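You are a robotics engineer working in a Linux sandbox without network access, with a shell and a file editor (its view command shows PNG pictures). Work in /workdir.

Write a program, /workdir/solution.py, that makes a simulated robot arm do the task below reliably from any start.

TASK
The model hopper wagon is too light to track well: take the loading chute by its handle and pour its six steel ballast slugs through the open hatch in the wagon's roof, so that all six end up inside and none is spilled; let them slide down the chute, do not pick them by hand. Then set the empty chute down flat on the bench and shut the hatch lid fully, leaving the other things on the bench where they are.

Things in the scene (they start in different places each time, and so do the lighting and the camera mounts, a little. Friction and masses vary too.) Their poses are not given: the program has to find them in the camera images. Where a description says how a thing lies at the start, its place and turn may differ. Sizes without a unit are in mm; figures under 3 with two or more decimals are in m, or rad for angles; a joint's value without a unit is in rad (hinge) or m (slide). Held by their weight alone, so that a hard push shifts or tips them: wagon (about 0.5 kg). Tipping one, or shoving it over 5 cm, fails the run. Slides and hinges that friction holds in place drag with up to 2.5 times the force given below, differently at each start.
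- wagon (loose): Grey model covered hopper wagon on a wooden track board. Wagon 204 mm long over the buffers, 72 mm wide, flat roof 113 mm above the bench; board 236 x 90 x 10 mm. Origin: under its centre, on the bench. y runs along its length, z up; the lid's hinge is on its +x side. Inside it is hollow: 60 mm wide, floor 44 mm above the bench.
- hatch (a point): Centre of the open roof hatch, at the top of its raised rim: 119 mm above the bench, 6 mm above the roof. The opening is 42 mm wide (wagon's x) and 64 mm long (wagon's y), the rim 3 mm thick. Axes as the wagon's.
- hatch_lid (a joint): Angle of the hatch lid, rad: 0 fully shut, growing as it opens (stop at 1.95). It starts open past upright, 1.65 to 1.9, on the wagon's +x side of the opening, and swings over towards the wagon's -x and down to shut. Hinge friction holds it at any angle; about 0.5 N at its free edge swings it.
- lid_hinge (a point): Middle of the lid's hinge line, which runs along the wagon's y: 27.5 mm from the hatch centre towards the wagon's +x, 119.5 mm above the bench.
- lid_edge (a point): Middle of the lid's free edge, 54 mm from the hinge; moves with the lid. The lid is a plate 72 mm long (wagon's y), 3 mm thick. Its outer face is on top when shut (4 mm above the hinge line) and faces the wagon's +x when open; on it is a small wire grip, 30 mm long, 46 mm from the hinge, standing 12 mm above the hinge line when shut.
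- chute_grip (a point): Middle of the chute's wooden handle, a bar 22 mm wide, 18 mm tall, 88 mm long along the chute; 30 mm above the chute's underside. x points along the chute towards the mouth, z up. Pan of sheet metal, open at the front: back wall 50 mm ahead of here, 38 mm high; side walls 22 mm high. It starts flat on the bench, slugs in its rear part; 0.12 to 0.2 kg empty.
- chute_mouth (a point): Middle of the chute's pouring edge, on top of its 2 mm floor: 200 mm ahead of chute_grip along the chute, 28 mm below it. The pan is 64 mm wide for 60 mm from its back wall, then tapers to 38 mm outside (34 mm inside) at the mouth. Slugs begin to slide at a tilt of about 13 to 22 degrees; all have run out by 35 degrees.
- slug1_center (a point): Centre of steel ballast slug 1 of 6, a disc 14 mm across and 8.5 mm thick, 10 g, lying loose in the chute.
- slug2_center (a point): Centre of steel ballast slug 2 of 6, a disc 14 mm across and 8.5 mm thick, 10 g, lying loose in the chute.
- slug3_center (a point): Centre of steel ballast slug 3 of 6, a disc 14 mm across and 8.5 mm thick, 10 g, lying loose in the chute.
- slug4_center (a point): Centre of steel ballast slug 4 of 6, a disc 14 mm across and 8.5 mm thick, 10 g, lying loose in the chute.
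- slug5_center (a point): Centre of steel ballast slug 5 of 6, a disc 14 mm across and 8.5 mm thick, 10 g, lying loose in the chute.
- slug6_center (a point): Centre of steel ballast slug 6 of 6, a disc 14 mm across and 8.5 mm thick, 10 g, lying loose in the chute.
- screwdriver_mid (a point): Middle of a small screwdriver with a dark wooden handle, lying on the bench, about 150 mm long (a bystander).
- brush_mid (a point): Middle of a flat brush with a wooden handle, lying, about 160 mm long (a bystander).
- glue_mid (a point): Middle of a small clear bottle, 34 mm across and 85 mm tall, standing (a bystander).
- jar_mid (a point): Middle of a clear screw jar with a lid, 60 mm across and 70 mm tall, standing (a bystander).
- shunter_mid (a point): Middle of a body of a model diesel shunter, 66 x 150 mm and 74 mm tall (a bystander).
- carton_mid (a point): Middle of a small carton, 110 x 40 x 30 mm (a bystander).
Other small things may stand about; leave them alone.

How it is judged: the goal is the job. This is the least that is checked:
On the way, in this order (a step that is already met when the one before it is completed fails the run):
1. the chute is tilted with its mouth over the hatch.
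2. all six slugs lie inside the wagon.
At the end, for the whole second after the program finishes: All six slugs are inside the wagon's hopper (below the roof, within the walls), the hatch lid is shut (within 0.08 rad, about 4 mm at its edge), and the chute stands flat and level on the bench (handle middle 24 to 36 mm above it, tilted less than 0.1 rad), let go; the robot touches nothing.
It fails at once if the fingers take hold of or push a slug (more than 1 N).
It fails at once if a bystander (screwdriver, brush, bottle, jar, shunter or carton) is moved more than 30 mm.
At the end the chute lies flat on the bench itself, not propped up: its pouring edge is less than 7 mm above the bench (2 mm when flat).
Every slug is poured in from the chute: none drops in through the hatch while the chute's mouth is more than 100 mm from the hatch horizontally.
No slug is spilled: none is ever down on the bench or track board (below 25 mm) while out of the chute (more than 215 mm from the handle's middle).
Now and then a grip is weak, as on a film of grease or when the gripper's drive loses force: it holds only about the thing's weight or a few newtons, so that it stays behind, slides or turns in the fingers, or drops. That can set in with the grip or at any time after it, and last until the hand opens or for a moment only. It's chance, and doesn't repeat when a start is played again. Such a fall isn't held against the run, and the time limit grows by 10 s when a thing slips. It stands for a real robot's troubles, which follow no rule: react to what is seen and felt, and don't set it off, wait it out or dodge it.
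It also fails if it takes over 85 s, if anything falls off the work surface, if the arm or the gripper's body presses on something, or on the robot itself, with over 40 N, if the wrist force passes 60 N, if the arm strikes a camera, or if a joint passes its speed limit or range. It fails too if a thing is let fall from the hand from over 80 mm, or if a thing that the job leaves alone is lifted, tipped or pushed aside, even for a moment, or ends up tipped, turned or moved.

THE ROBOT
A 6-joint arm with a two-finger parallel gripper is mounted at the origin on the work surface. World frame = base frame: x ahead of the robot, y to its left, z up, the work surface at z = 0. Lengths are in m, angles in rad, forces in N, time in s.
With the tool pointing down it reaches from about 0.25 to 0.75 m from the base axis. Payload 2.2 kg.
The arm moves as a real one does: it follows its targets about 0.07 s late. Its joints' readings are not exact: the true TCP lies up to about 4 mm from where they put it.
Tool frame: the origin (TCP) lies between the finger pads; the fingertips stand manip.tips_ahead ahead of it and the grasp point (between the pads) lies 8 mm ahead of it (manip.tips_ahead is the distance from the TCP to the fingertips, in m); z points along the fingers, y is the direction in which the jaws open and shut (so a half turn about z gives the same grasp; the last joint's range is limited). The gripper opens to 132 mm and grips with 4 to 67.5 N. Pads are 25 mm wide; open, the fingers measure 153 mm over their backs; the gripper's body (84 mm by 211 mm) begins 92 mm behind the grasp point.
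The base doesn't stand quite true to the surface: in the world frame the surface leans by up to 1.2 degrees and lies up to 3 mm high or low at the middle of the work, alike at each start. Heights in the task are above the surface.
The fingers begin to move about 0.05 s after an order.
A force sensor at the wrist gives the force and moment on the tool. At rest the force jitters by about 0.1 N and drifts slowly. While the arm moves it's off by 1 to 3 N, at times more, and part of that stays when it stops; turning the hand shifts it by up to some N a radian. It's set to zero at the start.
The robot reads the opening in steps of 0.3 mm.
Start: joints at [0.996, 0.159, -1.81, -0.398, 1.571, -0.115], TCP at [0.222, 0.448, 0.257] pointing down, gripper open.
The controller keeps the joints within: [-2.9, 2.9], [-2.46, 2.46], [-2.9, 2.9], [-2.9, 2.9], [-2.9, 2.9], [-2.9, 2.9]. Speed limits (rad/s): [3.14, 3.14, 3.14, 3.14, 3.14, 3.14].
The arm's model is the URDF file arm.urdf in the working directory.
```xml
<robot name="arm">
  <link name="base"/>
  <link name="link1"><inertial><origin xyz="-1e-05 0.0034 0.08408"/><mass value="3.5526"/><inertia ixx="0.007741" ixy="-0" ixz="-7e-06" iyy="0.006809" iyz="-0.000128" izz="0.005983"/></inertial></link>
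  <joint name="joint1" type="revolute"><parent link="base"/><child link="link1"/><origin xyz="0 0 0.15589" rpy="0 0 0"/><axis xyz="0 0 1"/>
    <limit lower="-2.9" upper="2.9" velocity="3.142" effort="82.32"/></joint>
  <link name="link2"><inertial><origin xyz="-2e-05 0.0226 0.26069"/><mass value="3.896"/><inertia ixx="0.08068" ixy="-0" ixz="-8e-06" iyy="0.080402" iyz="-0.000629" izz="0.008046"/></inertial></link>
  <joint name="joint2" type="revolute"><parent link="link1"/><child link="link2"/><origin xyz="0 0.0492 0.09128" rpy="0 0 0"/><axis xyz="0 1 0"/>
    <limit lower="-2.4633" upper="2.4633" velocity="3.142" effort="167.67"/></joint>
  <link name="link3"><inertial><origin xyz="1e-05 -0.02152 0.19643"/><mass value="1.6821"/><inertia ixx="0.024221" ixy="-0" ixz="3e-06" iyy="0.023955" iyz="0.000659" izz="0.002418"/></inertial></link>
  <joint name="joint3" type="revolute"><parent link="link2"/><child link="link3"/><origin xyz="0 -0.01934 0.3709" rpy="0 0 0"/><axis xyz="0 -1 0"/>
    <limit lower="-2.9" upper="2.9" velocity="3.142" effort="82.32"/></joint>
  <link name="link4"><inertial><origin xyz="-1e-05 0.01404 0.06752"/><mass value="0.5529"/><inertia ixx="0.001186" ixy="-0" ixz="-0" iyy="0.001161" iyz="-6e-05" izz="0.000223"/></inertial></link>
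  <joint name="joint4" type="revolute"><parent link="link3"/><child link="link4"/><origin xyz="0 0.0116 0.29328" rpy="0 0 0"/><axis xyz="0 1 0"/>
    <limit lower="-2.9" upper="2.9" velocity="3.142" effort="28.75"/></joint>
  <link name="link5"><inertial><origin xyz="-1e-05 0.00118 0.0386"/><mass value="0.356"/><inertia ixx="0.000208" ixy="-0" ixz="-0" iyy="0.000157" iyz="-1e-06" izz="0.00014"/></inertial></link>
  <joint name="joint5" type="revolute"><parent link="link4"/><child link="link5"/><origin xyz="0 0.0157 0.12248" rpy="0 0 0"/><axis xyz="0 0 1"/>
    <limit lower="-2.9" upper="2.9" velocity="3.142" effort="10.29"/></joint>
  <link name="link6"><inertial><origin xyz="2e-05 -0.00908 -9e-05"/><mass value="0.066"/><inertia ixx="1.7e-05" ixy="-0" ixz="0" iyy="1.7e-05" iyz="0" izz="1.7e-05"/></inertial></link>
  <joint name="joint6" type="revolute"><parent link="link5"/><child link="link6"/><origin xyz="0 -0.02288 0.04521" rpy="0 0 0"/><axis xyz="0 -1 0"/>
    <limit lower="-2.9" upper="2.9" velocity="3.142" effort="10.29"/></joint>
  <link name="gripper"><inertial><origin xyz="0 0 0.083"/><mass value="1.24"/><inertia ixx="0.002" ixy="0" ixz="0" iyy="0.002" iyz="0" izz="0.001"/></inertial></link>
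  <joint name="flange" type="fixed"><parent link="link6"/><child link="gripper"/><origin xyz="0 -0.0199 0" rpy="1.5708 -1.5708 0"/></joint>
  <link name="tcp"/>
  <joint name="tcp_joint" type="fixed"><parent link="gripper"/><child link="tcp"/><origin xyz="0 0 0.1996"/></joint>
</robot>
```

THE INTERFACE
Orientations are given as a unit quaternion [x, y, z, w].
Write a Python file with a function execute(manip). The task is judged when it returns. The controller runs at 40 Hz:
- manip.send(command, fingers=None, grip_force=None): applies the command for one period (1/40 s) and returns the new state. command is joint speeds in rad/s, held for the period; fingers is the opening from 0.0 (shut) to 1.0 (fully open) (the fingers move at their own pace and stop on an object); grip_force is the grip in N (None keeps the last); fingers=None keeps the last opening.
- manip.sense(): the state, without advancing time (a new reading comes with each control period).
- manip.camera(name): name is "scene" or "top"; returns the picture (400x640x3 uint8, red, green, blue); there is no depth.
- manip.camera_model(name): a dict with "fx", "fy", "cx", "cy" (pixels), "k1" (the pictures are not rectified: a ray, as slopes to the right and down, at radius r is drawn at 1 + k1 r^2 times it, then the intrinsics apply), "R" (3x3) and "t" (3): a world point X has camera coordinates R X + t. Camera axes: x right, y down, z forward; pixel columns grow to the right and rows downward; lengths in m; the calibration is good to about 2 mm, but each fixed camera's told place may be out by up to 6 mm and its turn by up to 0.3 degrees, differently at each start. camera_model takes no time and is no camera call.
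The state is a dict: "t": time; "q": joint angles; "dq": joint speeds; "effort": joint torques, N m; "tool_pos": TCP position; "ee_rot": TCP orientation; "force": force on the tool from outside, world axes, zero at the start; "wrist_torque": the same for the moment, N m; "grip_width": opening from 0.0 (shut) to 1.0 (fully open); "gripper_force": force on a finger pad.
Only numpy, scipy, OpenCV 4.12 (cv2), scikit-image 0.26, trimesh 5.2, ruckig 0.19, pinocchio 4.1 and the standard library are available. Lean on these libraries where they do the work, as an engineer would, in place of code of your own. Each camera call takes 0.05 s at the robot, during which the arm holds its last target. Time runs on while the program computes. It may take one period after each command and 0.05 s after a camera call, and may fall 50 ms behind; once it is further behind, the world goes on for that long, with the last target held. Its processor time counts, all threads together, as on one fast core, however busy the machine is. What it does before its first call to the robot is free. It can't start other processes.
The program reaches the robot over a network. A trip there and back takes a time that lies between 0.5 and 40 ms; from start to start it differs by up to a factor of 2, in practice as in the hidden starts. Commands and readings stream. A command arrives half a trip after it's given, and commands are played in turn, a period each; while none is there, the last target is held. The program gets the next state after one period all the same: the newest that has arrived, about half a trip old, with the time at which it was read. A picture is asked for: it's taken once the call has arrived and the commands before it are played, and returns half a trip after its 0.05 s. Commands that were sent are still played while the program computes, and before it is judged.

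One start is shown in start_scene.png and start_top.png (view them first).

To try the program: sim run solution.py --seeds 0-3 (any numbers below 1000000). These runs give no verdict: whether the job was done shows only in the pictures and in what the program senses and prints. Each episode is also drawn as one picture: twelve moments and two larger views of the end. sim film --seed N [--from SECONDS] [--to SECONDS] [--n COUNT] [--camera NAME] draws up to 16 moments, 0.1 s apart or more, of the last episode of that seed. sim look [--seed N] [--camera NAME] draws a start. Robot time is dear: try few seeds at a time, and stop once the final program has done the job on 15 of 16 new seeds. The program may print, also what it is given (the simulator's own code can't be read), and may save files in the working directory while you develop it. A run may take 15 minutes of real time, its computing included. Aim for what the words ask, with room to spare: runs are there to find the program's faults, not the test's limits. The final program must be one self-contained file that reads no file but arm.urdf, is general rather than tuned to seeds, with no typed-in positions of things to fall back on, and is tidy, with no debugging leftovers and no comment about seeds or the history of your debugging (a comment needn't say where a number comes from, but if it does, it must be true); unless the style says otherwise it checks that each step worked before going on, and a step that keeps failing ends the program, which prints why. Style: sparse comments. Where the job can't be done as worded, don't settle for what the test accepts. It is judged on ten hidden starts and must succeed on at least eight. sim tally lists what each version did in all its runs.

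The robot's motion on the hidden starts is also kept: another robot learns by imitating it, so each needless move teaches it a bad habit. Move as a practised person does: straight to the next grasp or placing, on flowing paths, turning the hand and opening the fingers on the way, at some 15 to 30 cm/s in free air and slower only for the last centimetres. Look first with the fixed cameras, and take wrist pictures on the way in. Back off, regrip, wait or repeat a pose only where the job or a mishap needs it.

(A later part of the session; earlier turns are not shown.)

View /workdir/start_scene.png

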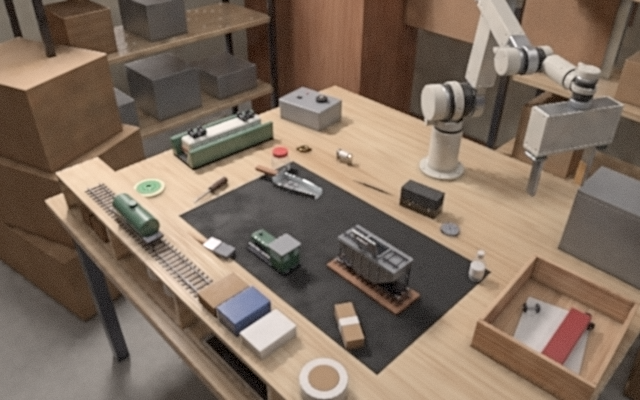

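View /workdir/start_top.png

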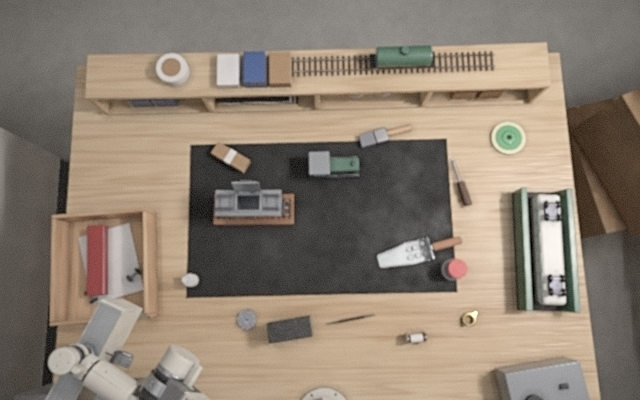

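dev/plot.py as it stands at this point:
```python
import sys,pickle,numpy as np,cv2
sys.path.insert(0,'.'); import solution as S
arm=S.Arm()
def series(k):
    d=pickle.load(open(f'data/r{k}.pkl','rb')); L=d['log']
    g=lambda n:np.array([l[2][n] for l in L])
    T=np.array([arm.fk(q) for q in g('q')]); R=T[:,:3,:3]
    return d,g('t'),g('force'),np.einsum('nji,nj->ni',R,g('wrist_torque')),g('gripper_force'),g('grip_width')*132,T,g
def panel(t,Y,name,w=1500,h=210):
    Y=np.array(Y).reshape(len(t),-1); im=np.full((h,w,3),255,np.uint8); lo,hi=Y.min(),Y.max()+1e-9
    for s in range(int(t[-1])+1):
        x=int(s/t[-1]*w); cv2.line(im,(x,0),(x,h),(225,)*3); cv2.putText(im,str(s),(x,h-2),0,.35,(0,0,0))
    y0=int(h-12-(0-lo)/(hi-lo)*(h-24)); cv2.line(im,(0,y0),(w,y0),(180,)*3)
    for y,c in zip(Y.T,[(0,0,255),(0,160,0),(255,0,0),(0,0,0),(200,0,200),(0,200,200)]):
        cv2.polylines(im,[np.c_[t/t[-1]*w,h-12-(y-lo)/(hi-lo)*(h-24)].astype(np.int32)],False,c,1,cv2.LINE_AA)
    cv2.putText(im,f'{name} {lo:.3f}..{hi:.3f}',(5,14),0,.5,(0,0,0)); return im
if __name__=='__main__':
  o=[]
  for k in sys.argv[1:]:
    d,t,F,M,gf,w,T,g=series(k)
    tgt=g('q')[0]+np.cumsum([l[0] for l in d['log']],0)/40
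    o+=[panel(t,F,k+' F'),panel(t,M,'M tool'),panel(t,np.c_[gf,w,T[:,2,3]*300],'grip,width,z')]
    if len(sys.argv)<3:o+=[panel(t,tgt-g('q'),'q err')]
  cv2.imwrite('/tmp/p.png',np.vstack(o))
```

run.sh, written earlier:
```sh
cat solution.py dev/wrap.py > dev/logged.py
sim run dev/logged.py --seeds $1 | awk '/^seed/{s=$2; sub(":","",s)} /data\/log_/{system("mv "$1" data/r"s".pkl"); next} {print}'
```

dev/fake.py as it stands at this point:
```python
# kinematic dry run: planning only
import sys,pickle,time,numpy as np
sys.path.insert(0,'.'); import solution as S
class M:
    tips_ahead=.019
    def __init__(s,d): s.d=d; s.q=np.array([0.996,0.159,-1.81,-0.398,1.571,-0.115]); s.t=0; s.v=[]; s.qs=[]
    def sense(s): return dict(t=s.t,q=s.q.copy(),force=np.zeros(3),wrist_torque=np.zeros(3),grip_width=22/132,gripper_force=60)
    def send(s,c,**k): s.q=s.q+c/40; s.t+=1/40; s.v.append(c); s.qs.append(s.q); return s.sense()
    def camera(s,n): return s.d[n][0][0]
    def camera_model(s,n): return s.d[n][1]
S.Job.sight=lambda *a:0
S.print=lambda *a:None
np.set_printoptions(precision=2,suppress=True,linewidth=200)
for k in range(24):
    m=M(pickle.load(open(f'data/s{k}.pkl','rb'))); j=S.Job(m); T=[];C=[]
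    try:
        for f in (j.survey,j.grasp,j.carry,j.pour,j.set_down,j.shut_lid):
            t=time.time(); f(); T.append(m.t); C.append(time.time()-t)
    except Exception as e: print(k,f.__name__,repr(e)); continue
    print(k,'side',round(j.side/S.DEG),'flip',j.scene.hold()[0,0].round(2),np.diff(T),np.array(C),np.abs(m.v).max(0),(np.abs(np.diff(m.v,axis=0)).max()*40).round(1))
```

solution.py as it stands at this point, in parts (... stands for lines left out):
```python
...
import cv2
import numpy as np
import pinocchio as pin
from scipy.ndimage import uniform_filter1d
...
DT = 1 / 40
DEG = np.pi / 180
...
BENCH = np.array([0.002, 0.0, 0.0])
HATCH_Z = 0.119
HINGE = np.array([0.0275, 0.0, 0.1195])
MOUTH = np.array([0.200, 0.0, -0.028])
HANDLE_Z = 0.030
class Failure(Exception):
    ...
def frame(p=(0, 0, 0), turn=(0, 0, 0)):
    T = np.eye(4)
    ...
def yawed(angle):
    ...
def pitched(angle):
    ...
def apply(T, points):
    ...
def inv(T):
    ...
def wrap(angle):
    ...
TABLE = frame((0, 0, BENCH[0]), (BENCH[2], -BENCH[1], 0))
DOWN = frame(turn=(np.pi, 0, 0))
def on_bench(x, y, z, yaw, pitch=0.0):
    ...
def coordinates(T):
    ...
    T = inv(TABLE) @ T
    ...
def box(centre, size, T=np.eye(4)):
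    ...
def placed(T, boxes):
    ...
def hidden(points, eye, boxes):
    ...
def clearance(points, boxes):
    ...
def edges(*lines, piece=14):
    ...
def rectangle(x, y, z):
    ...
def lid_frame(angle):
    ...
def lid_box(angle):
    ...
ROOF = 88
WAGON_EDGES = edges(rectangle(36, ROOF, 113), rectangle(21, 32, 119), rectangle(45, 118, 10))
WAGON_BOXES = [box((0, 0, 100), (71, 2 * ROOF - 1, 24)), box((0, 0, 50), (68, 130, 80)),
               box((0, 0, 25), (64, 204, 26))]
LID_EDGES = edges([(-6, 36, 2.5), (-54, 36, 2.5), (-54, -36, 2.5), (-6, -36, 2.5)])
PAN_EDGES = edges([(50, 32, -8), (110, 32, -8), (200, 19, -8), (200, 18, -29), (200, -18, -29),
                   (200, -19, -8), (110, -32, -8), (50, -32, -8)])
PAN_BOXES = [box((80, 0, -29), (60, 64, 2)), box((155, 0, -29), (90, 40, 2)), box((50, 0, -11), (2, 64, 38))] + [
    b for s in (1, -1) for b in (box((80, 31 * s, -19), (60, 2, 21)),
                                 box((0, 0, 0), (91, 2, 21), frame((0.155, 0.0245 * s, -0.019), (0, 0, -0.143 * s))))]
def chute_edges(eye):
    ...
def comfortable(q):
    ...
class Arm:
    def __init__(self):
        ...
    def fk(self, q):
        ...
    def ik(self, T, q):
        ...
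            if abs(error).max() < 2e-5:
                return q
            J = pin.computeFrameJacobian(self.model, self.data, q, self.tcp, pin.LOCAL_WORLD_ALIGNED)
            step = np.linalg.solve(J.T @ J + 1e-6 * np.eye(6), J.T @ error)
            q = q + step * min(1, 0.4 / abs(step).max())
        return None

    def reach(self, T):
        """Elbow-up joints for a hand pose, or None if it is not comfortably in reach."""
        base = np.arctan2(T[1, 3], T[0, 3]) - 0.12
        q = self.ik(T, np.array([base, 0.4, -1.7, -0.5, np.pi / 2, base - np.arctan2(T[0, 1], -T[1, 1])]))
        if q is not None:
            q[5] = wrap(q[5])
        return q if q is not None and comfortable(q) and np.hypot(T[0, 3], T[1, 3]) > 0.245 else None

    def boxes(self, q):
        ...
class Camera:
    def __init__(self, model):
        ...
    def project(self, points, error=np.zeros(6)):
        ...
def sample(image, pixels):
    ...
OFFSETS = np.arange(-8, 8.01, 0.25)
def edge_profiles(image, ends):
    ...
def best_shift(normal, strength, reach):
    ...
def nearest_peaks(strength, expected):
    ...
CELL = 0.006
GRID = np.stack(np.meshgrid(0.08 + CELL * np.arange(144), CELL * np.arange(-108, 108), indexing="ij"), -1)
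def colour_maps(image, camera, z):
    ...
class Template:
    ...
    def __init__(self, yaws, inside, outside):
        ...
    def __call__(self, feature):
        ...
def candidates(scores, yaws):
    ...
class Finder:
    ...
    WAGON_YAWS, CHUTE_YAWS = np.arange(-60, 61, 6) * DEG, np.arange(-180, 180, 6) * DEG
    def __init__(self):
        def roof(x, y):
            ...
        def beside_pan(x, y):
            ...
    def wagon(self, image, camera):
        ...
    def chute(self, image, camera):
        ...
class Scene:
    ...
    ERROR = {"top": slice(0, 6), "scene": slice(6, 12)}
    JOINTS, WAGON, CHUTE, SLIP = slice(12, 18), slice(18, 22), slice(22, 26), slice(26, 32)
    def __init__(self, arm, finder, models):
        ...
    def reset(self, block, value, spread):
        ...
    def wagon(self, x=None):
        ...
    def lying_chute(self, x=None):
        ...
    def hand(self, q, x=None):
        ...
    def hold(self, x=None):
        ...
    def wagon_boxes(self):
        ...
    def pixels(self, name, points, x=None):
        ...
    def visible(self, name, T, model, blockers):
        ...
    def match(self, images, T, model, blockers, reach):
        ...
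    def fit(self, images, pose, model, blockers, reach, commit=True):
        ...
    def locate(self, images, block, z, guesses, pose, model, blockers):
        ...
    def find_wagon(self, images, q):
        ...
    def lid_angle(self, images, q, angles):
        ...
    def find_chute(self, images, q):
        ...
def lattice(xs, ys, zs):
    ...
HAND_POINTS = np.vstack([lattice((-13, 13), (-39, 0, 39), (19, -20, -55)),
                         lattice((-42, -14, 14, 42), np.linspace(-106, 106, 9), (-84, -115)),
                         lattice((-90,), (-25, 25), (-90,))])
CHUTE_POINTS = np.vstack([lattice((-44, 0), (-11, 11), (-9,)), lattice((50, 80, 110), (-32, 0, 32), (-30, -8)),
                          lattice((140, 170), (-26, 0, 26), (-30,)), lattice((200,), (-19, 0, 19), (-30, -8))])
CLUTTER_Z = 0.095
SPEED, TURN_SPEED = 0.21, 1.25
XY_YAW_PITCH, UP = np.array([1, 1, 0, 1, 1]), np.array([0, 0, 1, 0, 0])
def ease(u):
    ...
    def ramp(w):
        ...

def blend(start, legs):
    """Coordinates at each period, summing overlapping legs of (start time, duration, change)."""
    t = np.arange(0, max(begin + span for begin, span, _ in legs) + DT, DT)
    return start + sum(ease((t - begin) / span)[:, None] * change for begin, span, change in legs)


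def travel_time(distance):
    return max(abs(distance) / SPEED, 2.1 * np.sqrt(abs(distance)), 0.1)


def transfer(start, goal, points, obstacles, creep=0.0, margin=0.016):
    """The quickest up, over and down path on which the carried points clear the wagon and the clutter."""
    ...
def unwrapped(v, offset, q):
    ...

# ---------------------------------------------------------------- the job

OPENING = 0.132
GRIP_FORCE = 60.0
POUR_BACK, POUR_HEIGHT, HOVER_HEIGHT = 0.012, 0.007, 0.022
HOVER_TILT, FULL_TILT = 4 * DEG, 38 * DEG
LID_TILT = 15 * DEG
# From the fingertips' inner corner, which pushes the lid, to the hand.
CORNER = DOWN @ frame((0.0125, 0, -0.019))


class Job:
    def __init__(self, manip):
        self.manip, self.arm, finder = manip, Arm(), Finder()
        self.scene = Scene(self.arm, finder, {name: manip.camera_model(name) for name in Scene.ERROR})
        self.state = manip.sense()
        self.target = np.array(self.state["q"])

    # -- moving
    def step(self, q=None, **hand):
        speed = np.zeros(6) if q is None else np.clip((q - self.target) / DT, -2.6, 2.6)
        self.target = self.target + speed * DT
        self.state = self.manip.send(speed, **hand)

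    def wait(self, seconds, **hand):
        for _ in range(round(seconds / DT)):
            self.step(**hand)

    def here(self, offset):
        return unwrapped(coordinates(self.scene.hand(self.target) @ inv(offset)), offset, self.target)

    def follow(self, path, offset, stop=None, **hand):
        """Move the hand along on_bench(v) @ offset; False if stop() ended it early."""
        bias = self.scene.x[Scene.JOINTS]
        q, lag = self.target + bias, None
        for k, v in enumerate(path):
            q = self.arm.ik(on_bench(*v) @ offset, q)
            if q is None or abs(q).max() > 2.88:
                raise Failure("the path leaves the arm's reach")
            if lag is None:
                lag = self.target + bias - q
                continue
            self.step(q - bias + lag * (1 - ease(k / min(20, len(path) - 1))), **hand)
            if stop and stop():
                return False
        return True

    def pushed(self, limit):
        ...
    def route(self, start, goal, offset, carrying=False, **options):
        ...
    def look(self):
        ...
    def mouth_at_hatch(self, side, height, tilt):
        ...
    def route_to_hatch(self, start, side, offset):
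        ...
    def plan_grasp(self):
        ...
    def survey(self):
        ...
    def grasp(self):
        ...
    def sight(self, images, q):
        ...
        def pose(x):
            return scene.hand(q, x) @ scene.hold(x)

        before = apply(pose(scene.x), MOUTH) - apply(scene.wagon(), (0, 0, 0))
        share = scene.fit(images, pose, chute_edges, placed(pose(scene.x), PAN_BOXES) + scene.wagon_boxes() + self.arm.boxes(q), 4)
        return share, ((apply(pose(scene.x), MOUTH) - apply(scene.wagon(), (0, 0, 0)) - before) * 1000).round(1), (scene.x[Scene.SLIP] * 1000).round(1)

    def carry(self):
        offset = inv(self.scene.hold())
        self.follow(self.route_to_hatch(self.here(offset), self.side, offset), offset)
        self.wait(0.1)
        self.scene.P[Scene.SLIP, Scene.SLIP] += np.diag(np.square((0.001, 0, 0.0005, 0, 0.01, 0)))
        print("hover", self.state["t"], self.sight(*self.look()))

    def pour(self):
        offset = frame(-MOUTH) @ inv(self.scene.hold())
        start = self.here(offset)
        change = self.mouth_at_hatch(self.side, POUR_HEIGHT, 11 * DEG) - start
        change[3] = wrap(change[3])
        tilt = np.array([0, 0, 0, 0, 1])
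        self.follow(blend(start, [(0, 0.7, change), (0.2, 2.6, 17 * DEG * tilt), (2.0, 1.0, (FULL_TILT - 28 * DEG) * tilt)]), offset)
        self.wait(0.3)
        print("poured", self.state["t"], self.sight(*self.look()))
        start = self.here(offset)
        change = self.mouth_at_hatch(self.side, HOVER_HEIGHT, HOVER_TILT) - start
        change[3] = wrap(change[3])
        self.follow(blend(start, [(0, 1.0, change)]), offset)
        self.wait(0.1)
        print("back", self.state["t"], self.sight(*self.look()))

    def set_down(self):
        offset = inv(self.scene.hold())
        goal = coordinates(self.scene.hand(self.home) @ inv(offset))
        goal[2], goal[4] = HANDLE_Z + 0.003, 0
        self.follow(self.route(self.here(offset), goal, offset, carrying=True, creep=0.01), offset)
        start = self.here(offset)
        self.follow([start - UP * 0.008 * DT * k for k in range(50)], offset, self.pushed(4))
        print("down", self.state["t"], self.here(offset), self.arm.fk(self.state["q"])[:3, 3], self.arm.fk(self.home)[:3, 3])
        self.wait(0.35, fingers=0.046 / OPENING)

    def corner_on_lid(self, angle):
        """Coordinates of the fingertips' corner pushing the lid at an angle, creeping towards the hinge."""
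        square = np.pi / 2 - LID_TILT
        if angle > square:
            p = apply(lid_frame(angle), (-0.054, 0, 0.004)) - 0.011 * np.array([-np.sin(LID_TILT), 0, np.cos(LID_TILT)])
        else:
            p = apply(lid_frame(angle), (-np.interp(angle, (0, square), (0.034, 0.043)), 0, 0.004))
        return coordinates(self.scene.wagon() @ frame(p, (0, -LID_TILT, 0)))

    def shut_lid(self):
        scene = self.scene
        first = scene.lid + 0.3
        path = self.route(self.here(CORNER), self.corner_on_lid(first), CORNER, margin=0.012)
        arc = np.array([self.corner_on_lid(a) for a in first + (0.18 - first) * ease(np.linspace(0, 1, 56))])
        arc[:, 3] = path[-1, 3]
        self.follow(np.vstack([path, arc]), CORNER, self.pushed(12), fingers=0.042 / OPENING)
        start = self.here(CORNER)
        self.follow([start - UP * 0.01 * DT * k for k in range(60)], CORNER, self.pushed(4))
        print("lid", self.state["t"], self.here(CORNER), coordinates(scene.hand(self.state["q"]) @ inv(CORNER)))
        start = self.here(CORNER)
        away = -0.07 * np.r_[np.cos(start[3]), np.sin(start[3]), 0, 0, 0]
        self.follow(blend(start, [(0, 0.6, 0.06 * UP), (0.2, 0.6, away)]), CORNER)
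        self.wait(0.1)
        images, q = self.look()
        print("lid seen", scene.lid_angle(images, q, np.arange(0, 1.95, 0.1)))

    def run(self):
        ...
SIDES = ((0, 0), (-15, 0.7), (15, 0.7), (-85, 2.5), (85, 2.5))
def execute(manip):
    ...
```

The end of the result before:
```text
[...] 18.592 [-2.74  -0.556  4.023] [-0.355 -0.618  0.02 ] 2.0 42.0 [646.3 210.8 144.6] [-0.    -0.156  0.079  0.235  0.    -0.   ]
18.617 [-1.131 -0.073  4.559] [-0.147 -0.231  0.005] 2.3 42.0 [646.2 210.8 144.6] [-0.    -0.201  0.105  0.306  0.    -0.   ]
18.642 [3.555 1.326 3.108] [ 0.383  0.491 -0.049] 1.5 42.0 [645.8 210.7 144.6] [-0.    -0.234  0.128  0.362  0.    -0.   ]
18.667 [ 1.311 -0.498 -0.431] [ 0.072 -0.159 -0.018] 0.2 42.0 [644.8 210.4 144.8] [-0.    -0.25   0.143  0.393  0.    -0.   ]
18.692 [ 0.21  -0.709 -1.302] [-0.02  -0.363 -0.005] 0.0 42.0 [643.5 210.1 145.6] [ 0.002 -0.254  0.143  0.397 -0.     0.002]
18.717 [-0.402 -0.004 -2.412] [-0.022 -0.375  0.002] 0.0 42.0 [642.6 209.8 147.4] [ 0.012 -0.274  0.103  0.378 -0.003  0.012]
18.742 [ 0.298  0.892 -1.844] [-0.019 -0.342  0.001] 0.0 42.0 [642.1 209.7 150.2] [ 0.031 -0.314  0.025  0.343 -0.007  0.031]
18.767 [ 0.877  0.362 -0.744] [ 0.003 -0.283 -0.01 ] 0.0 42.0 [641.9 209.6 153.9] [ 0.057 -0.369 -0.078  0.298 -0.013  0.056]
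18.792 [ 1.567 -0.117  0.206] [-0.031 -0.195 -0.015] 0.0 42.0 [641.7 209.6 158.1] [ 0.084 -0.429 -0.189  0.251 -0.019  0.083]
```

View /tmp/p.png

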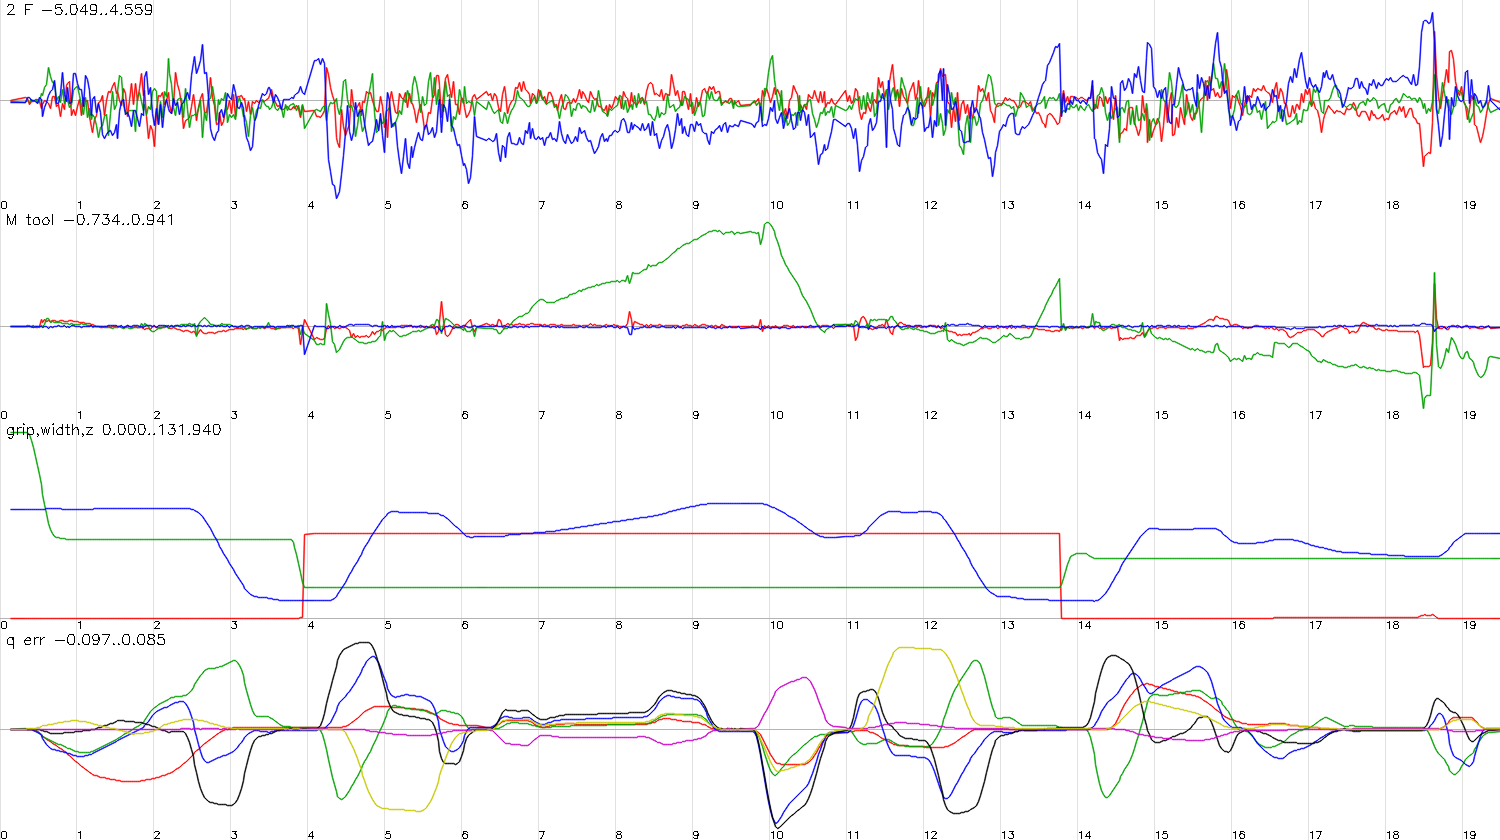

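```bash
cd /workdir; cat > dev/lag.py <<'E'
import sys; sys.path.insert(0,'dev'); from plot import *
np.set_printoptions(precision=4,suppress=True,linewidth=200)
for k in sys.argv[1:]:
  d,t,F,M,gf,w,T,g=series(k)
  v=np.array([l[0] for l in d['log']]); tgt=g('q')[0]+np.cumsum(v,0)/40; e=tgt-g('q')
  a=np.gradient(v,axis=0)*40
  for j in range(6):
    A=np.c_[v[:,j],np.roll(a[:,j],2),np.tanh(np.roll(v[:,j],2)/.01),np.ones(len(t))]; c=np.linalg.lstsq(A,e[:,j],rcond=None)[0]; print(k,j,c,np.std(A@c-e[:,j]).round(4))
E
python dev/lag.py 2 4
cat > dev/mouth.py <<'E'
import sys; sys.path.insert(0,'dev'); from plot import *
np.set_printoptions(precision=1,suppress=True,linewidth=200)
for k in sys.argv[1:]:
  d,t,F,M,gf,w,T,g=series(k); P=d['pics']; sc=S.Scene(arm,None,d['models']); sc.x=d['x']; sc.q_grasp=P[-1][5]
  for i in range(P[4][0]-8,P[7][0]+45,6):
    C=S.inv(sc.wagon())@sc.hand(g('q')[i])@sc.hold(); print('%.2f'%t[i],(S.apply(C,S.MOUTH)-(0,0,.119))*1000,np.degrees(-np.arcsin(C[2,0])).round(1),M[i,1].round(3))
E
python dev/mouth.py 2 4
```

```text
2 0 [ 0.0681 -0.0012  0.001   0.0008] 0.0029
2 1 [ 0.077  -0.0016  0.0003  0.0007] 0.0031
2 2 [ 0.0695 -0.0014  0.0008  0.0003] 0.0032
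2 3 [ 0.0641 -0.0018  0.001   0.0007] 0.0024
2 4 [ 0.0631 -0.002   0.0006  0.0001] 0.0009
2 5 [ 0.0626 -0.0019  0.0006 -0.0005] 0.0009
4 0 [ 0.0719 -0.002   0.004   0.001 ] 0.0031
4 1 [ 0.0864 -0.0022  0.001   0.0005] 0.003
4 2 [ 0.074  -0.0017  0.0014 -0.0002] 0.003
4 3 [ 0.0735 -0.0024  0.0016  0.0008] 0.0022
4 4 [ 0.0772 -0.0032  0.0007  0.0001] 0.0007
4 5 [ 0.0697 -0.0022  0.0006 -0.0004] 0.0011
6.02 [  3.  -12.7  30.2] 4.0 -0.034
6.17 [  2.2 -12.9  21.6] 4.0 -0.086
6.42 [  1.3 -11.3  21.7] 4.1 -0.025
6.58 [  1.8 -11.3  21.1] 5.1 -0.021
6.72 [  1.4 -10.7  17.8] 7.4 0.078
6.88 [ -0.2 -10.8  11.4] 9.9 0.136
7.03 [ -0.9 -10.2   8.1] 11.8 0.242
7.17 [ -1.1 -11.    7.4] 12.9 0.215
7.33 [ -0.8 -11.3   7.6] 14.2 0.253
7.47 [ -0.7 -11.2   7.7] 15.6 0.299
7.62 [ -0.8 -11.1   7.7] 17.1 0.34
7.78 [ -0.9 -11.1   7.7] 18.5 0.366
7.92 [ -0.9 -11.2   7.6] 20.0 0.398
8.07 [ -0.9 -11.2   7.6] 21.5 0.415
8.22 [ -0.8 -11.2   7.7] 23.0 0.489
8.38 [ -0.8 -11.1   7.9] 24.4 0.51
8.53 [ -1.  -11.6   7.5] 26.1 0.551
8.68 [ -0.9 -11.8   7.7] 28.8 0.613
8.82 [ -0.7 -11.3   8.1] 31.7 0.701
8.97 [ -0.9 -11.1   8. ] 34.3 0.76
9.12 [ -0.9 -11.    8. ] 36.6 0.819
9.28 [ -0.8 -10.4   7.9] 37.9 0.866
9.43 [ -1.  -10.8   7.5] 38.1 0.847
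9.57 [ -1.1 -10.8   7.4] 38.1 0.843
9.83 [ -1.1 -10.8   7.4] 38.1 0.842
9.98 [-2.3 -7.3  5.4] 36.8 0.941
10.13 [-3.7 -6.   6.9] 30.9 0.708
10.28 [-3.9 -7.4 10.9] 23.3 0.466
10.43 [-3.4 -7.5 14.5] 15.6 0.284
10.58 [-3.3 -8.4 17. ] 8.4 0.066
10.73 [ -3.4 -10.2  16.9] 4.9 -0.034
6.40 [-9.6 -4.9 29.9] 4.4 -0.118
6.55 [-12.4  -2.3  19.1] 4.7 0.002
6.82 [-12.1  -0.3  20.1] 4.5 -0.013
6.97 [-12.4   2.   19.6] 5.2 -0.006
7.12 [-13.4   4.3  15.8] 7.3 0.077
7.27 [-14.3   4.1  10.7] 9.7 0.138
7.42 [-14.1   3.8   8. ] 11.7 0.231
7.57 [-14.8   2.5   6.7] 12.9 0.21
7.72 [-14.    1.1   7. ] 14.2 0.282
7.87 [-13.9   0.8   7.1] 15.6 0.313
8.02 [-13.8   0.7   7.2] 17.1 0.35
8.17 [-13.8   0.7   7.2] 18.5 0.402
8.32 [-13.9   0.7   7.3] 20.0 0.419
8.47 [-13.9   0.7   7.3] 21.5 0.45
8.62 [-14.    0.7   7.3] 22.9 0.483
8.77 [-13.8   0.7   7.5] 24.4 0.561
8.92 [-14.2   0.7   7.5] 26.0 0.544
9.07 [-14.5   0.8   7.7] 28.6 0.632
9.22 [-13.7   0.8   8.1] 31.5 0.721
9.37 [-13.7   0.7   8. ] 34.2 0.781
9.52 [-13.7   0.7   8. ] 36.5 0.828
9.67 [-13.    0.7   7.9] 37.9 0.899
9.82 [-14.    0.2   7.3] 38.2 0.865
9.97 [-14.   -0.1   7.3] 38.3 0.871
10.23 [-14.1  -0.4   7.2] 38.3 0.87
10.38 [-12.   -0.7   6.1] 37.2 0.931
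10.53 [-10.7  -3.9   7.1] 31.6 0.749
10.68 [-12.1  -4.3  10.6] 24.0 0.477
10.83 [-11.5  -4.1  14.1] 16.3 0.314
10.98 [-11.8  -4.   16.5] 9.1 0.089
11.13 [-13.9  -4.   15.4] 5.4 -0.051
```

```bash
cd /workdir; cat > dev/tq.py <<'E'
import sys; sys.path.insert(0,'dev'); from plot import *
import pinocchio as pin
np.set_printoptions(precision=4,suppress=True,linewidth=200)
o=[]
for k in sys.argv[1:]:
  d,t,F,M,gf,w,T,g=series(k); R=T[:,:3,:3]
  V=np.array([pin.computeFrameJacobian(arm.model,arm.data,q,arm.tcp,pin.LOCAL_WORLD_ALIGNED)@dq for q,dq in zip(g('q'),g('dq'))])
  A=np.r_[np.zeros((1,6)),np.diff(V,axis=0)/np.maximum(np.diff(t),.02)[:,None]]
  a=np.einsum('nji,nj->ni',R,A[:,:3]); al=np.einsum('nji,nj->ni',R,A[:,3:]); gr=R[:,2,:]*9.81
  f=lambda x:np.convolve(x,np.ones(5)/5)[:len(x)]
  X=np.c_[f(gr[:,0]),f(a[:,0]),f(al[:,1]),f(a[:,2]),np.ones(len(t))]; y=f(M[:,1])
  held=(gf>5)&(T[:,2,3]>.06); free=(gf<.01)&(t<t[np.argmax(gf>5)]-.3)|(gf<.01)&(t>t[held][-1]+1.5)&(t<t[-1]-3)
  for m in held,free:
    c=np.linalg.lstsq(X[m],y[m],rcond=None)[0]; print(k,c,np.std(X[m]@c-y[m]))
    if m is held: ch=c
  r=y-X[:,:4]@ch[:4]
  o.append(panel(t,np.clip(np.c_[r,y-X[:,0]*ch[0]],-.25,.15),k,h=300))
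cv2.imwrite('/tmp/p.png',np.vstack(o))
E
python dev/tq.py 2 4
```

View /tmp/p.png

```text
2 [-0.1571 -0.1426  0.0087  0.0183 -0.1096] 0.01492810002584308
2 [-0.1159 -0.1137  0.0165  0.0025  0.0009] 0.004514771895152939
4 [-0.1633 -0.1509  0.0082  0.015  -0.113 ] 0.014595420260340403
4 [-0.1196 -0.1174  0.0157 -0.001   0.0011] 0.007832433790002239
```

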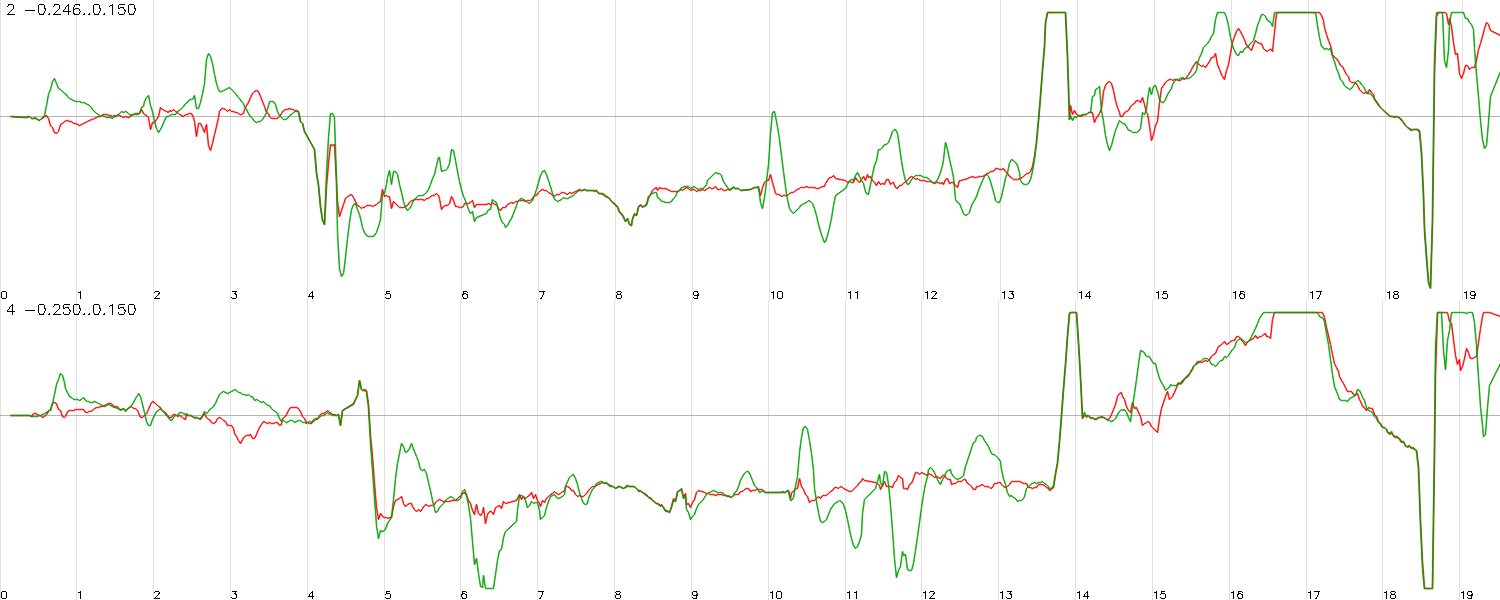

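```bash
cd /workdir; python - <<'E'
s=open('dev/p2.py').read()
s=s.replace('''def travel_time(''','''def chain(first, second, overlap):
    """Two paths, the second starting that many seconds before the first ends."""
    n = min(round(overlap / DT) + 1, len(first), len(second))
    return np.vstack([first[:-n], first[-n:] + second[:n] - second[0], second[n:]])


def pressing(start, depth, speed):
    return start - np.arange(0, depth, speed * DT)[:, None] * UP


def travel_time(''')
s=s.replace('''            if lag is None:
                lag = self.target + bias - q
                continue
            self.step(q - bias + lag * (1 - ease(k / min(20, len(path) - 1))), **hand)
            if stop and stop():
                return False
''','''            if lag is None:
                lag = self.target + bias - q
            else:
                self.step(q - bias + LEAD * (q - last) / DT + lag * (1 - ease(k / min(20, len(path) - 1))), **hand)
                if stop and stop():
                    return False
            last = q
''')
s=s.replace('''LID_TILT = 15''','''# How much later than the wrist each joint follows its target, s.
LEAD = np.array([0.003, 0.013, 0.005, 0, 0, 0])
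LID_TILT = 15''')
s=s.replace('''        self.state = self.manip.send(speed, **hand)
''','''        self.state = self.manip.send(speed, **hand)
        self.history.append(self.state)

    def droop(self, periods=5):
        """Moment with which the held chute's weight pulls its mouth down, over the last periods."""
        states = self.history[-periods - 1:]
        (v0, w0), (v1, w1) = (self.arm.twist(s["q"], s["dq"]) for s in (states[0], states[-1]))
        span = max(states[-1]["t"] - states[0]["t"], DT)
        hand, hold = self.arm.fk(states[len(states) // 2]["q"])[:3, :3], self.scene.hold()
        axis = hand @ hold[:3, 1]
        felt = np.mean([s["wrist_torque"] for s in states[1:]], 0)
        own = -HAND_MOMENT * np.cross(hand[:, 2], (v1 - v0) / span + (0, 0, 9.81)) + HAND_INERTIA * (w1 - w0) / span
        return (felt - own) @ axis
''')
s=s.replace('''        self.target = np.array(self.state["q"])
''','''        self.target = np.array(self.state["q"])
        self.history = [self.state]
''')
s=s.replace('''LID_TILT = 15''','''# Of the hand and a typical chute about the wrist sensor: mass times reach along the fingers, and inertia term.
HAND_MOMENT, HAND_INERTIA = 0.157, 0.0085
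LID_TILT = 15''')
a=s.index('    def carry(self)'); b=s.index('    def corner_on_lid')
s=s[:a]+'''    def carry(self):
        offset = inv(self.scene.hold())
        start = self.here(offset)
        lift = blend(start, [(0, 0.7, 0.016 * UP - (0, 0, 0, 0, 1.5 * DEG))])
        path = chain(lift, self.route_to_hatch(lift[-1], self.side, offset), 0.25)
        self.follow(path, offset)
        self.wait(0.2)
        self.scene.P[Scene.SLIP, Scene.SLIP] += np.diag(np.square((0.001, 0, 0.0005, 0, 0.01, 0)))
        print("hover", self.state["t"], self.sight(*self.look()), self.droop().round(3))

    def pour(self):
        offset = frame(-MOUTH) @ inv(self.scene.hold())
        start = self.here(offset)
        change = self.mouth_at_hatch(self.side, POUR_HEIGHT, 11 * DEG) - start
        change[3] = wrap(change[3])
        tilt = np.array([0, 0, 0, 0, 1])
        self.follow(blend(start, [(0, 0.7, change), (0.2, 2.6, 17 * DEG * tilt), (2.0, 1.0, (FULL_TILT - 28 * DEG) * tilt)]), offset)
        self.wait(0.3)
        start = self.here(offset)
        change = self.mouth_at_hatch(self.side, HOVER_HEIGHT, HOVER_TILT) - start
        change[3] = wrap(change[3])
        self.follow(blend(start, [(0, 0.7, change * UP), (0.05, 1.1, change * XY_YAW_PITCH)]), offset)
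        self.wait(0.2)
        print("back", self.state["t"], self.sight(*self.look()), self.droop().round(3))

    def set_down(self):
        offset = inv(self.scene.hold())
        goal = coordinates(self.scene.hand(self.home) @ inv(offset))
        goal[2], goal[4] = HANDLE_Z + 0.006, -0.5 * DEG
        path = self.route(self.here(offset), goal, offset, carrying=True, creep=0.01)
        path = chain(path, pressing(path[-1], 0.016, 0.012), 0.15)
        self.follow(path[:-45], offset)
        self.follow(path[-46:], offset, self.pushed(3.5))
        print("down", self.state["t"], coordinates(self.scene.hand(self.state["q"]) @ inv(offset)))
        self.wait(0.25, fingers=0.046 / OPENING)
        self.look()

'''+s[b:]
s=s.replace('''self.follow(np.vstack([path, arc]), CORNER, self.pushed(12), fingers=0.042 / OPENING)
        start = self.here(CORNER)
        self.follow([start - UP * 0.01 * DT * k for k in range(60)], CORNER, self.pushed(4))''','''path = chain(chain(path, arc, 0.3), pressing(arc[-1], 0.018, 0.012), 0.15)
        self.follow(path[:-54], CORNER, self.pushed(12), fingers=0.042 / OPENING)
        self.follow(path[-55:], CORNER, self.pushed(4))''').replace("(0.18 - first)","(0.15 - first)")
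open('dev/p2.py','w').write(s)
s=open('dev/p1.py').read()
s=s.replace('''    def reach(self, T):''','''    def twist(self, q, dq):
        J = pin.computeFrameJacobian(self.model, self.data, np.array(q), self.tcp, pin.LOCAL_WORLD_ALIGNED)
        return (J @ dq).reshape(2, 3)

    def reach(self, T):''')
open('dev/p1.py','w').write(s)
E
sed -i 's/return dict(t=s.t,/return dict(t=s.t,dq=np.zeros(6),/' dev/fake.py
cat dev/p1.py dev/p2.py > solution.py; OMP_NUM_THREADS=1 python dev/fake.py | cut -c1-170 | head -30; bash dev/run.sh 5-12
```

```text
0 side 85 flip -1.0 [4.15 2.58 4.68 3.68 4.7 ] [0.26 0.06 0.03 0.03 0.04 0.08] [0.73 0.81 0.93 0.96 0.79 1.57] 5.2
1 side -85 flip -1.0 [2.87 1.95 4.68 3.2  5.1 ] [0.2  0.05 0.02 0.03 0.03 0.08] [0.59 1.01 1.1  1.21 0.7  1.64] 7.8
2 side 85 flip 1.0 [3.47 2.65 4.68 3.63 5.37] [0.15 0.07 0.06 0.03 0.06 0.09] [0.81 0.92 1.23 1.35 0.72 1.27] 6.7
3 side 85 flip 0.97 [3.55 2.75 4.68 3.83 5.8 ] [0.17 0.08 0.04 0.03 0.04 0.09] [0.6  0.7  0.53 1.14 0.85 1.4 ] 5.0
4 side 0 flip 1.0 [3.92 2.53 4.68 3.63 5.15] [0.17 0.06 0.04 0.03 0.04 0.08] [0.71 0.86 1.47 1.67 0.25 1.33] 7.6
5 side -85 flip -1.0 [2.47 2.78 4.68 3.93 6.4 ] [0.16 0.05 0.03 0.03 0.04 0.11] [0.57 0.73 0.73 1.07 0.76 1.3 ] 5.4
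6 side 85 flip 1.0 [4.2  2.18 4.68 3.28 5.4 ] [0.16 0.08 0.04 0.03 0.05 0.1 ] [0.7  0.92 0.85 1.12 0.76 2.03] 5.5
7 side 0 flip 1.0 [2.27 2.55 4.68 3.68 5.22] [0.14 0.05 0.03 0.03 0.04 0.09] [0.83 0.95 1.22 1.39 0.17 1.2 ] 7.8
8 side -85 flip -1.0 [3.4  3.43 4.68 4.5  5.65] [0.15 0.06 0.04 0.03 0.04 0.1 ] [0.86 1.07 0.88 1.42 0.83 1.84] 7.0
9 side -85 flip -1.0 [2.6  2.3  4.68 3.58 5.77] [0.17 0.05 0.02 0.03 0.04 0.09] [0.65 0.74 1.01 1.3  0.64 1.99] 6.8
10 side 85 flip 1.0 [4.2  2.25 4.68 3.35 5.97] [0.14 0.06 0.02 0.03 0.03 0.1 ] [0.91 0.77 0.86 1.1  0.76 1.52] 5.5
11 side 0 flip 1.0 [4.42 3.63 4.68 4.7  5.4 ] [0.12 0.08 0.06 0.03 0.07 0.09] [0.81 0.84 1.13 1.46 0.42 2.08] 7.7
12 side 15 flip 1.0 [2.82 2.93 4.68 4.03 5.82] [0.15 0.05 0.03 0.03 0.04 0.1 ] [0.67 0.89 1.69 1.7  0.3  1.44] 8.6
13 side -85 flip -1.0 [2.97 1.8  4.68 3.05 5.22] [0.17 0.05 0.02 0.03 0.03 0.08] [0.6  0.81 0.8  0.76 0.8  0.93] 7.3
14 side 15 flip 1.0 [3.6  3.03 4.68 4.13 5.25] [0.11 0.06 0.03 0.03 0.04 0.1 ] [0.66 0.56 1.18 1.34 0.7  1.23] 6.6
15 side 0 flip 1.0 [4.5  4.18 4.68 5.25 6.35] [0.16 0.09 0.07 0.03 0.08 0.1 ] [0.95 0.71 1.07 1.45 0.5  1.42] 6.9
16 side -85 flip -1.0 [3.25 1.95 4.68 3.2  5.47] [0.13 0.06 0.02 0.03 0.04 0.09] [0.63 0.61 0.86 1.15 0.75 1.21] 5.7
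17 side 0 flip 1.0 [3.8  2.3  4.68 3.38 5.05] [0.18 0.07 0.04 0.03 0.05 0.1 ] [0.91 1.09 1.31 1.59 0.18 1.15] 7.4
18 side 85 flip 1.0 [2.57 3.55 4.68 4.65 5.5 ] [0.17 0.05 0.04 0.03 0.04 0.09] [0.65 0.69 0.61 0.94 0.83 1.11] 5.6
19 side 0 flip 1.0 [2.62 2.45 4.68 3.6  5.07] [0.12 0.05 0.03 0.03 0.03 0.13] [0.82 0.99 1.23 1.42 0.15 1.07] 7.8
20 side 0 flip 1.0 [2.07 3.3  4.68 4.38 6.  ] [0.14 0.04 0.04 0.03 0.04 0.1 ] [0.88 0.91 1.28 1.47 0.49 1.01] 6.6
21 side -15 flip -1.0 [3.52 3.08 4.68 4.18 5.67] [0.15 0.06 0.03 0.03 0.04 0.1 ] [0.89 1.07 1.26 1.44 0.63 2.01] 7.0
22 side 0 flip 1.0 [3.   3.05 4.68 4.13 5.7 ] [0.14 0.05 0.03 0.03 0.04 0.09] [0.65 0.79 1.27 1.5  0.36 1.47] 6.7
23 side 0 flip 1.0 [4.2  3.05 4.68 4.13 5.72] [0.13 0.06 0.03 0.03 0.04 0.1 ] [1.   0.92 1.39 1.63 0.3  1.58] 7.3
seed 5: ran (21.2 s, 0.23 s of it while the program computed)
  peaks (forces smoothed over 0.04 s; joint_speed as a share of its limit): {'wrist_N': 7.07, 'joint_speed': 0.41}
  printed:
    grasp 3.1417 0.021541251133272894 -85.0 (np.float64(0.9767441860465116), array([-0.9, -0.6,  0.3]), array([ 0.1, -0. ,  0. , -1. , -0.9, -0.9]))
    hover 5.8917 (np.float64(0.696969696969697), array([-0.7, -0.1, -0.3]), array([ 0.2, -0. , -0.1, -0.8, -1. , -1.7])) 0.127
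    back 10.675 (np.float64(0.6451612903225806), array([ 0.4,  0.1, -0.7]), array([ 0.4,  0. , -0.1, -0.9,  2.1, -2. ])) 0.099
    down 13.7833 [ 0.56387137  0.33313595  0.03036428 -1.17182803 -0.0091722 ]
    lid 18.8667 [ 0.59606976 -0.26334768  0.11969657 -0.12722019 -0.26148103] [ 0.59669339 -0.26383523  0.12173516 -0.12744327 -0.26415507]
    lid seen 0.0
seed 6: ran (20.73 s, 0.37 s of it while the program computed)
  peaks (forces smoothed over 0.04 s; joint_speed as a share of its limit): {'wrist_N': 6.18, 'joint_speed': 0.64}
  printed:
    grasp 4.8833 0.021541251133272894 85.0 (np.float64(0.8723404255319149), array([-0.1,  0. ,  0.2]), array([-0. , -0. ,  0.1, -0.1, -0.5,  0.5]))
    hover 7.0333 (np.float64(0.8974358974358975), array([ 0.1, -0.1,  2.9]), array([ -0.6,  -0. ,   0.3,   0.2, -11.9,   0.5])) 0.152
    back 11.8167 (np.float64(0.8157894736842105), array([ 0.2, -0.1, -0.9]), array([-0.5, -0. ,  0.2,  0.4, -8.4,  0.8])) 0.116
    down 14.0917 [ 0.67287886 -0.14471187  0.03255118  1.7193256  -0.00785025]
    lid 18.275 [ 0.55623909  0.24317041  0.11838374 -0.0731196  -0.26145075] [ 0.55688844  0.2434974   0.1202186  -0.07295475 -0.2639249 ]
    lid seen 0.1
seed 7: ran (19.61 s, 0.33 s of it while the program computed)
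  peaks (forces smoothed over 0.04 s; joint_speed as a share of its limit): {'wrist_N': 10.1, 'joint_speed': 0.44}
  printed:
    grasp 2.925 0.021541251133272894 0.0 (np.float64(0.8157894736842105), array([-1.5, -0.6, -0.2]), array([-0.2,  0. , -0. ,  1.9,  0.9, -0.2]))
    hover 5.45 (np.float64(0.8695652173913043), array([-4.3,  3.9, -3.8]), array([-0.5, -0. , -0.3,  1.7, 15.3,  0.1])) 0.131
    back 10.2333 (np.float64(0.7111111111111111), array([-0.7,  0.6, -0.7]), array([-0.7, -0.1, -0.3,  1.5, 19. ,  0.6])) 0.104
    down 13.1417 [ 0.48301239  0.23288632  0.02906625  1.48818101 -0.00975121]
    lid 17.15 [ 0.45151952 -0.04321577  0.11879675 -0.16098048 -0.26115406] [ 0.45216794 -0.04346093  0.12034517 -0.16124768 -0.26356457]
    lid seen 0.0
seed 8: ran (22.42 s, 0.11 s of it while the program computed)
  peaks (forces smoothed over 0.04 s; joint_speed as a share of its limit): {'wrist_N': 10.75, 'joint_speed': 0.58}
  printed:
    grasp 3.95 0.021541251133272894 -85.0 (np.float64(0.8), array([-0.5,  0.6, -0.3]), array([-0.3,  0. , -0.1, -1. ,  0.3, -0.8]))
    hover 7.325 (np.float64(0.9024390243902439), array([0.2, 1.1, 0.7]), array([-0.8,  0. , -0. , -2.4, -0.8, -1.3])) 0.119
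    back 12.1 (np.float64(0.7804878048780488), array([ 0.3,  0.8, -0.6]), array([-0.9,  0. , -0. , -2. ,  3.3, -1.5])) 0.086
    down 15.7833 [ 0.41975619 -0.06316322  0.0298831  -1.22643927 -0.0118632 ]
    lid 20.0917 [ 0.57784729  0.24194859  0.11897753  0.16873401 -0.26143319] [ 0.57854602  0.2422372   0.12090912  0.16886497 -0.26425841]
    lid seen 0.0
seed 9: ran (20.07 s, 0.24 s of it while the program computed)
  peaks (forces smoothed over 0.04 s; joint_speed as a share of its limit): {'wrist_N': 7.62, 'joint_speed': 0.63}
  printed:
    grasp 3.1083 0.021541251133272894 -85.0 (np.float64(0.6666666666666666), array([-1.9,  2.9, -0.1]), array([ 0. , -0.1, -0. ,  0.1, -0. ,  0.1]))
    hover 5.3833 (np.float64(0.6578947368421053), array([12.7, -4.8, -2.6]), array([ 0.3,  0. , -0.2,  1.1,  7.7,  2.2])) 0.106
    back 10.1667 (np.float64(0.6666666666666666), array([-0.1, -0. , -2. ]), array([ 0.6, -0. , -0.3,  0.8, 14.5,  2. ])) 0.117
    down 12.975 [ 0.56828156  0.25318394  0.02957699 -2.54635806 -0.00593628]
    lid 17.5417 [ 0.53203821 -0.23100118  0.11980057  0.16460496 -0.26149859] [ 0.53258583 -0.23161209  0.12170436  0.16424849 -0.26345483]
    lid seen 0.1
seed 10: ran (21.57 s, 0.09 s of it while the program computed)
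  peaks (forces smoothed over 0.04 s; joint_speed as a share of its limit): {'wrist_N': 13.19, 'joint_speed': 0.48}
  printed:
    grasp 4.7417 0.021541251133272894 85.0 (np.float64(1.0), array([-0.7,  0.2, -0.2]), array([ 0. ,  0. ,  0. , -0.3,  0.8, -0.7]))
    hover 6.9667 (np.float64(0.627906976744186), array([ 1.2, -3.5, -5.9]), array([-1. , -0.1, -0.4,  0.1, 22.5, -1.3])) 0.129
    back 11.7583 (np.float64(0.75), array([-0.3, -1.2, -2. ]), array([-1.4, -0.1, -0.4,  0.6, 31.6, -2.4])) 0.099
    down 14.25 [ 0.45960288 -0.31474962  0.03043948  1.33700151 -0.00865367]
    lid 19.2167 [ 0.6177454   0.1488078   0.11709494 -0.21138714 -0.26146768] [ 0.61844288  0.14897279  0.11907318 -0.21132303 -0.2639987 ]
    lid seen 0.1
seed 11: ran (23.71 s, 0.2 s of it while the program computed)
  peaks (forces smoothed over 0.04 s; joint_speed as a share of its limit): {'wrist_N': 7.15, 'joint_speed': 0.66}
  printed:
    grasp 5.0 0.021541251133272894 0.0 (np.float64(0.98), array([-0.3,  0.4,  1.1]), array([ 0. ,  0. ,  0.3, -0.4, -2.1, -0.9]))
    hover 8.575 (np.float64(0.851063829787234), array([-0.7, -3.8, -1.3]), array([-0.5, -0.3,  0.2,  0.5, -0. , -3.7])) 0.116
    back 13.3667 (np.float64(0.6808510638297872), array([-0.4,  0.5, -0.5]), array([-0.5, -0.3,  0.1,  0.3,  1. , -3.6])) 0.09
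    down 17.075 [ 0.58001221 -0.31436734  0.03237344  1.44480562 -0.00784583]
    lid 21.2917 [ 0.4487609   0.07993193  0.11829148 -0.28143961 -0.26121993] [ 0.44950476  0.08007079  0.12000843 -0.28126076 -0.26373547]
    lid seen 0.1
seed 12: ran (21.27 s, 0.22 s of it while the program computed)
  peaks (forces smoothed over 0.04 s; joint_speed as a share of its limit): {'wrist_N': 7.94, 'joint_speed': 0.54}
  printed:
    grasp 3.4917 0.021810516772438802 14.999999999999998 (np.float64(0.8205128205128205), array([ 1.2,  0.5, -0.1]), array([-0.2, -0. , -0. ,  1.1, -0.1,  0.9]))
    hover 6.3917 (np.float64(0.775), array([-1.1,  4. , -6.8]), array([ 0.6,  0.4, -0.6,  0.7, 21. ,  3.3])) 0.113
    back 11.1833 (np.float64(0.4634146341463415), array([ 0. ,  0.6, -1. ]), array([ 0.8,  0.5, -0.7,  0.9, 23.9,  3.7])) 0.063
    down 14.175 [ 0.53893865  0.11518385  0.03295627  2.20677174 -0.0072978 ]
    lid 18.9167 [ 0.60278474 -0.11732829  0.11770735 -0.19591078 -0.2614172 ] [ 0.60338404 -0.11770316  0.11958181 -0.19622132 -0.26384251]
    lid seen 0.1
seed 5 drawn, picture: /workdir/pics/film_36_5.png
seed 6 drawn, picture: /workdir/pics/film_36_6.png
seed 7 drawn, picture: /workdir/pics/film_36_7.png
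seed 8 drawn, picture: /workdir/pics/film_36_8.png
seed 9 drawn, picture: /workdir/pics/film_36_9.png
seed 10 drawn, picture: /workdir/pics/film_36_10.png
seed 11 drawn, picture: /workdir/pics/film_36_11.png
seed 12 drawn, picture: /workdir/pics/film_36_12.png
8 run
```

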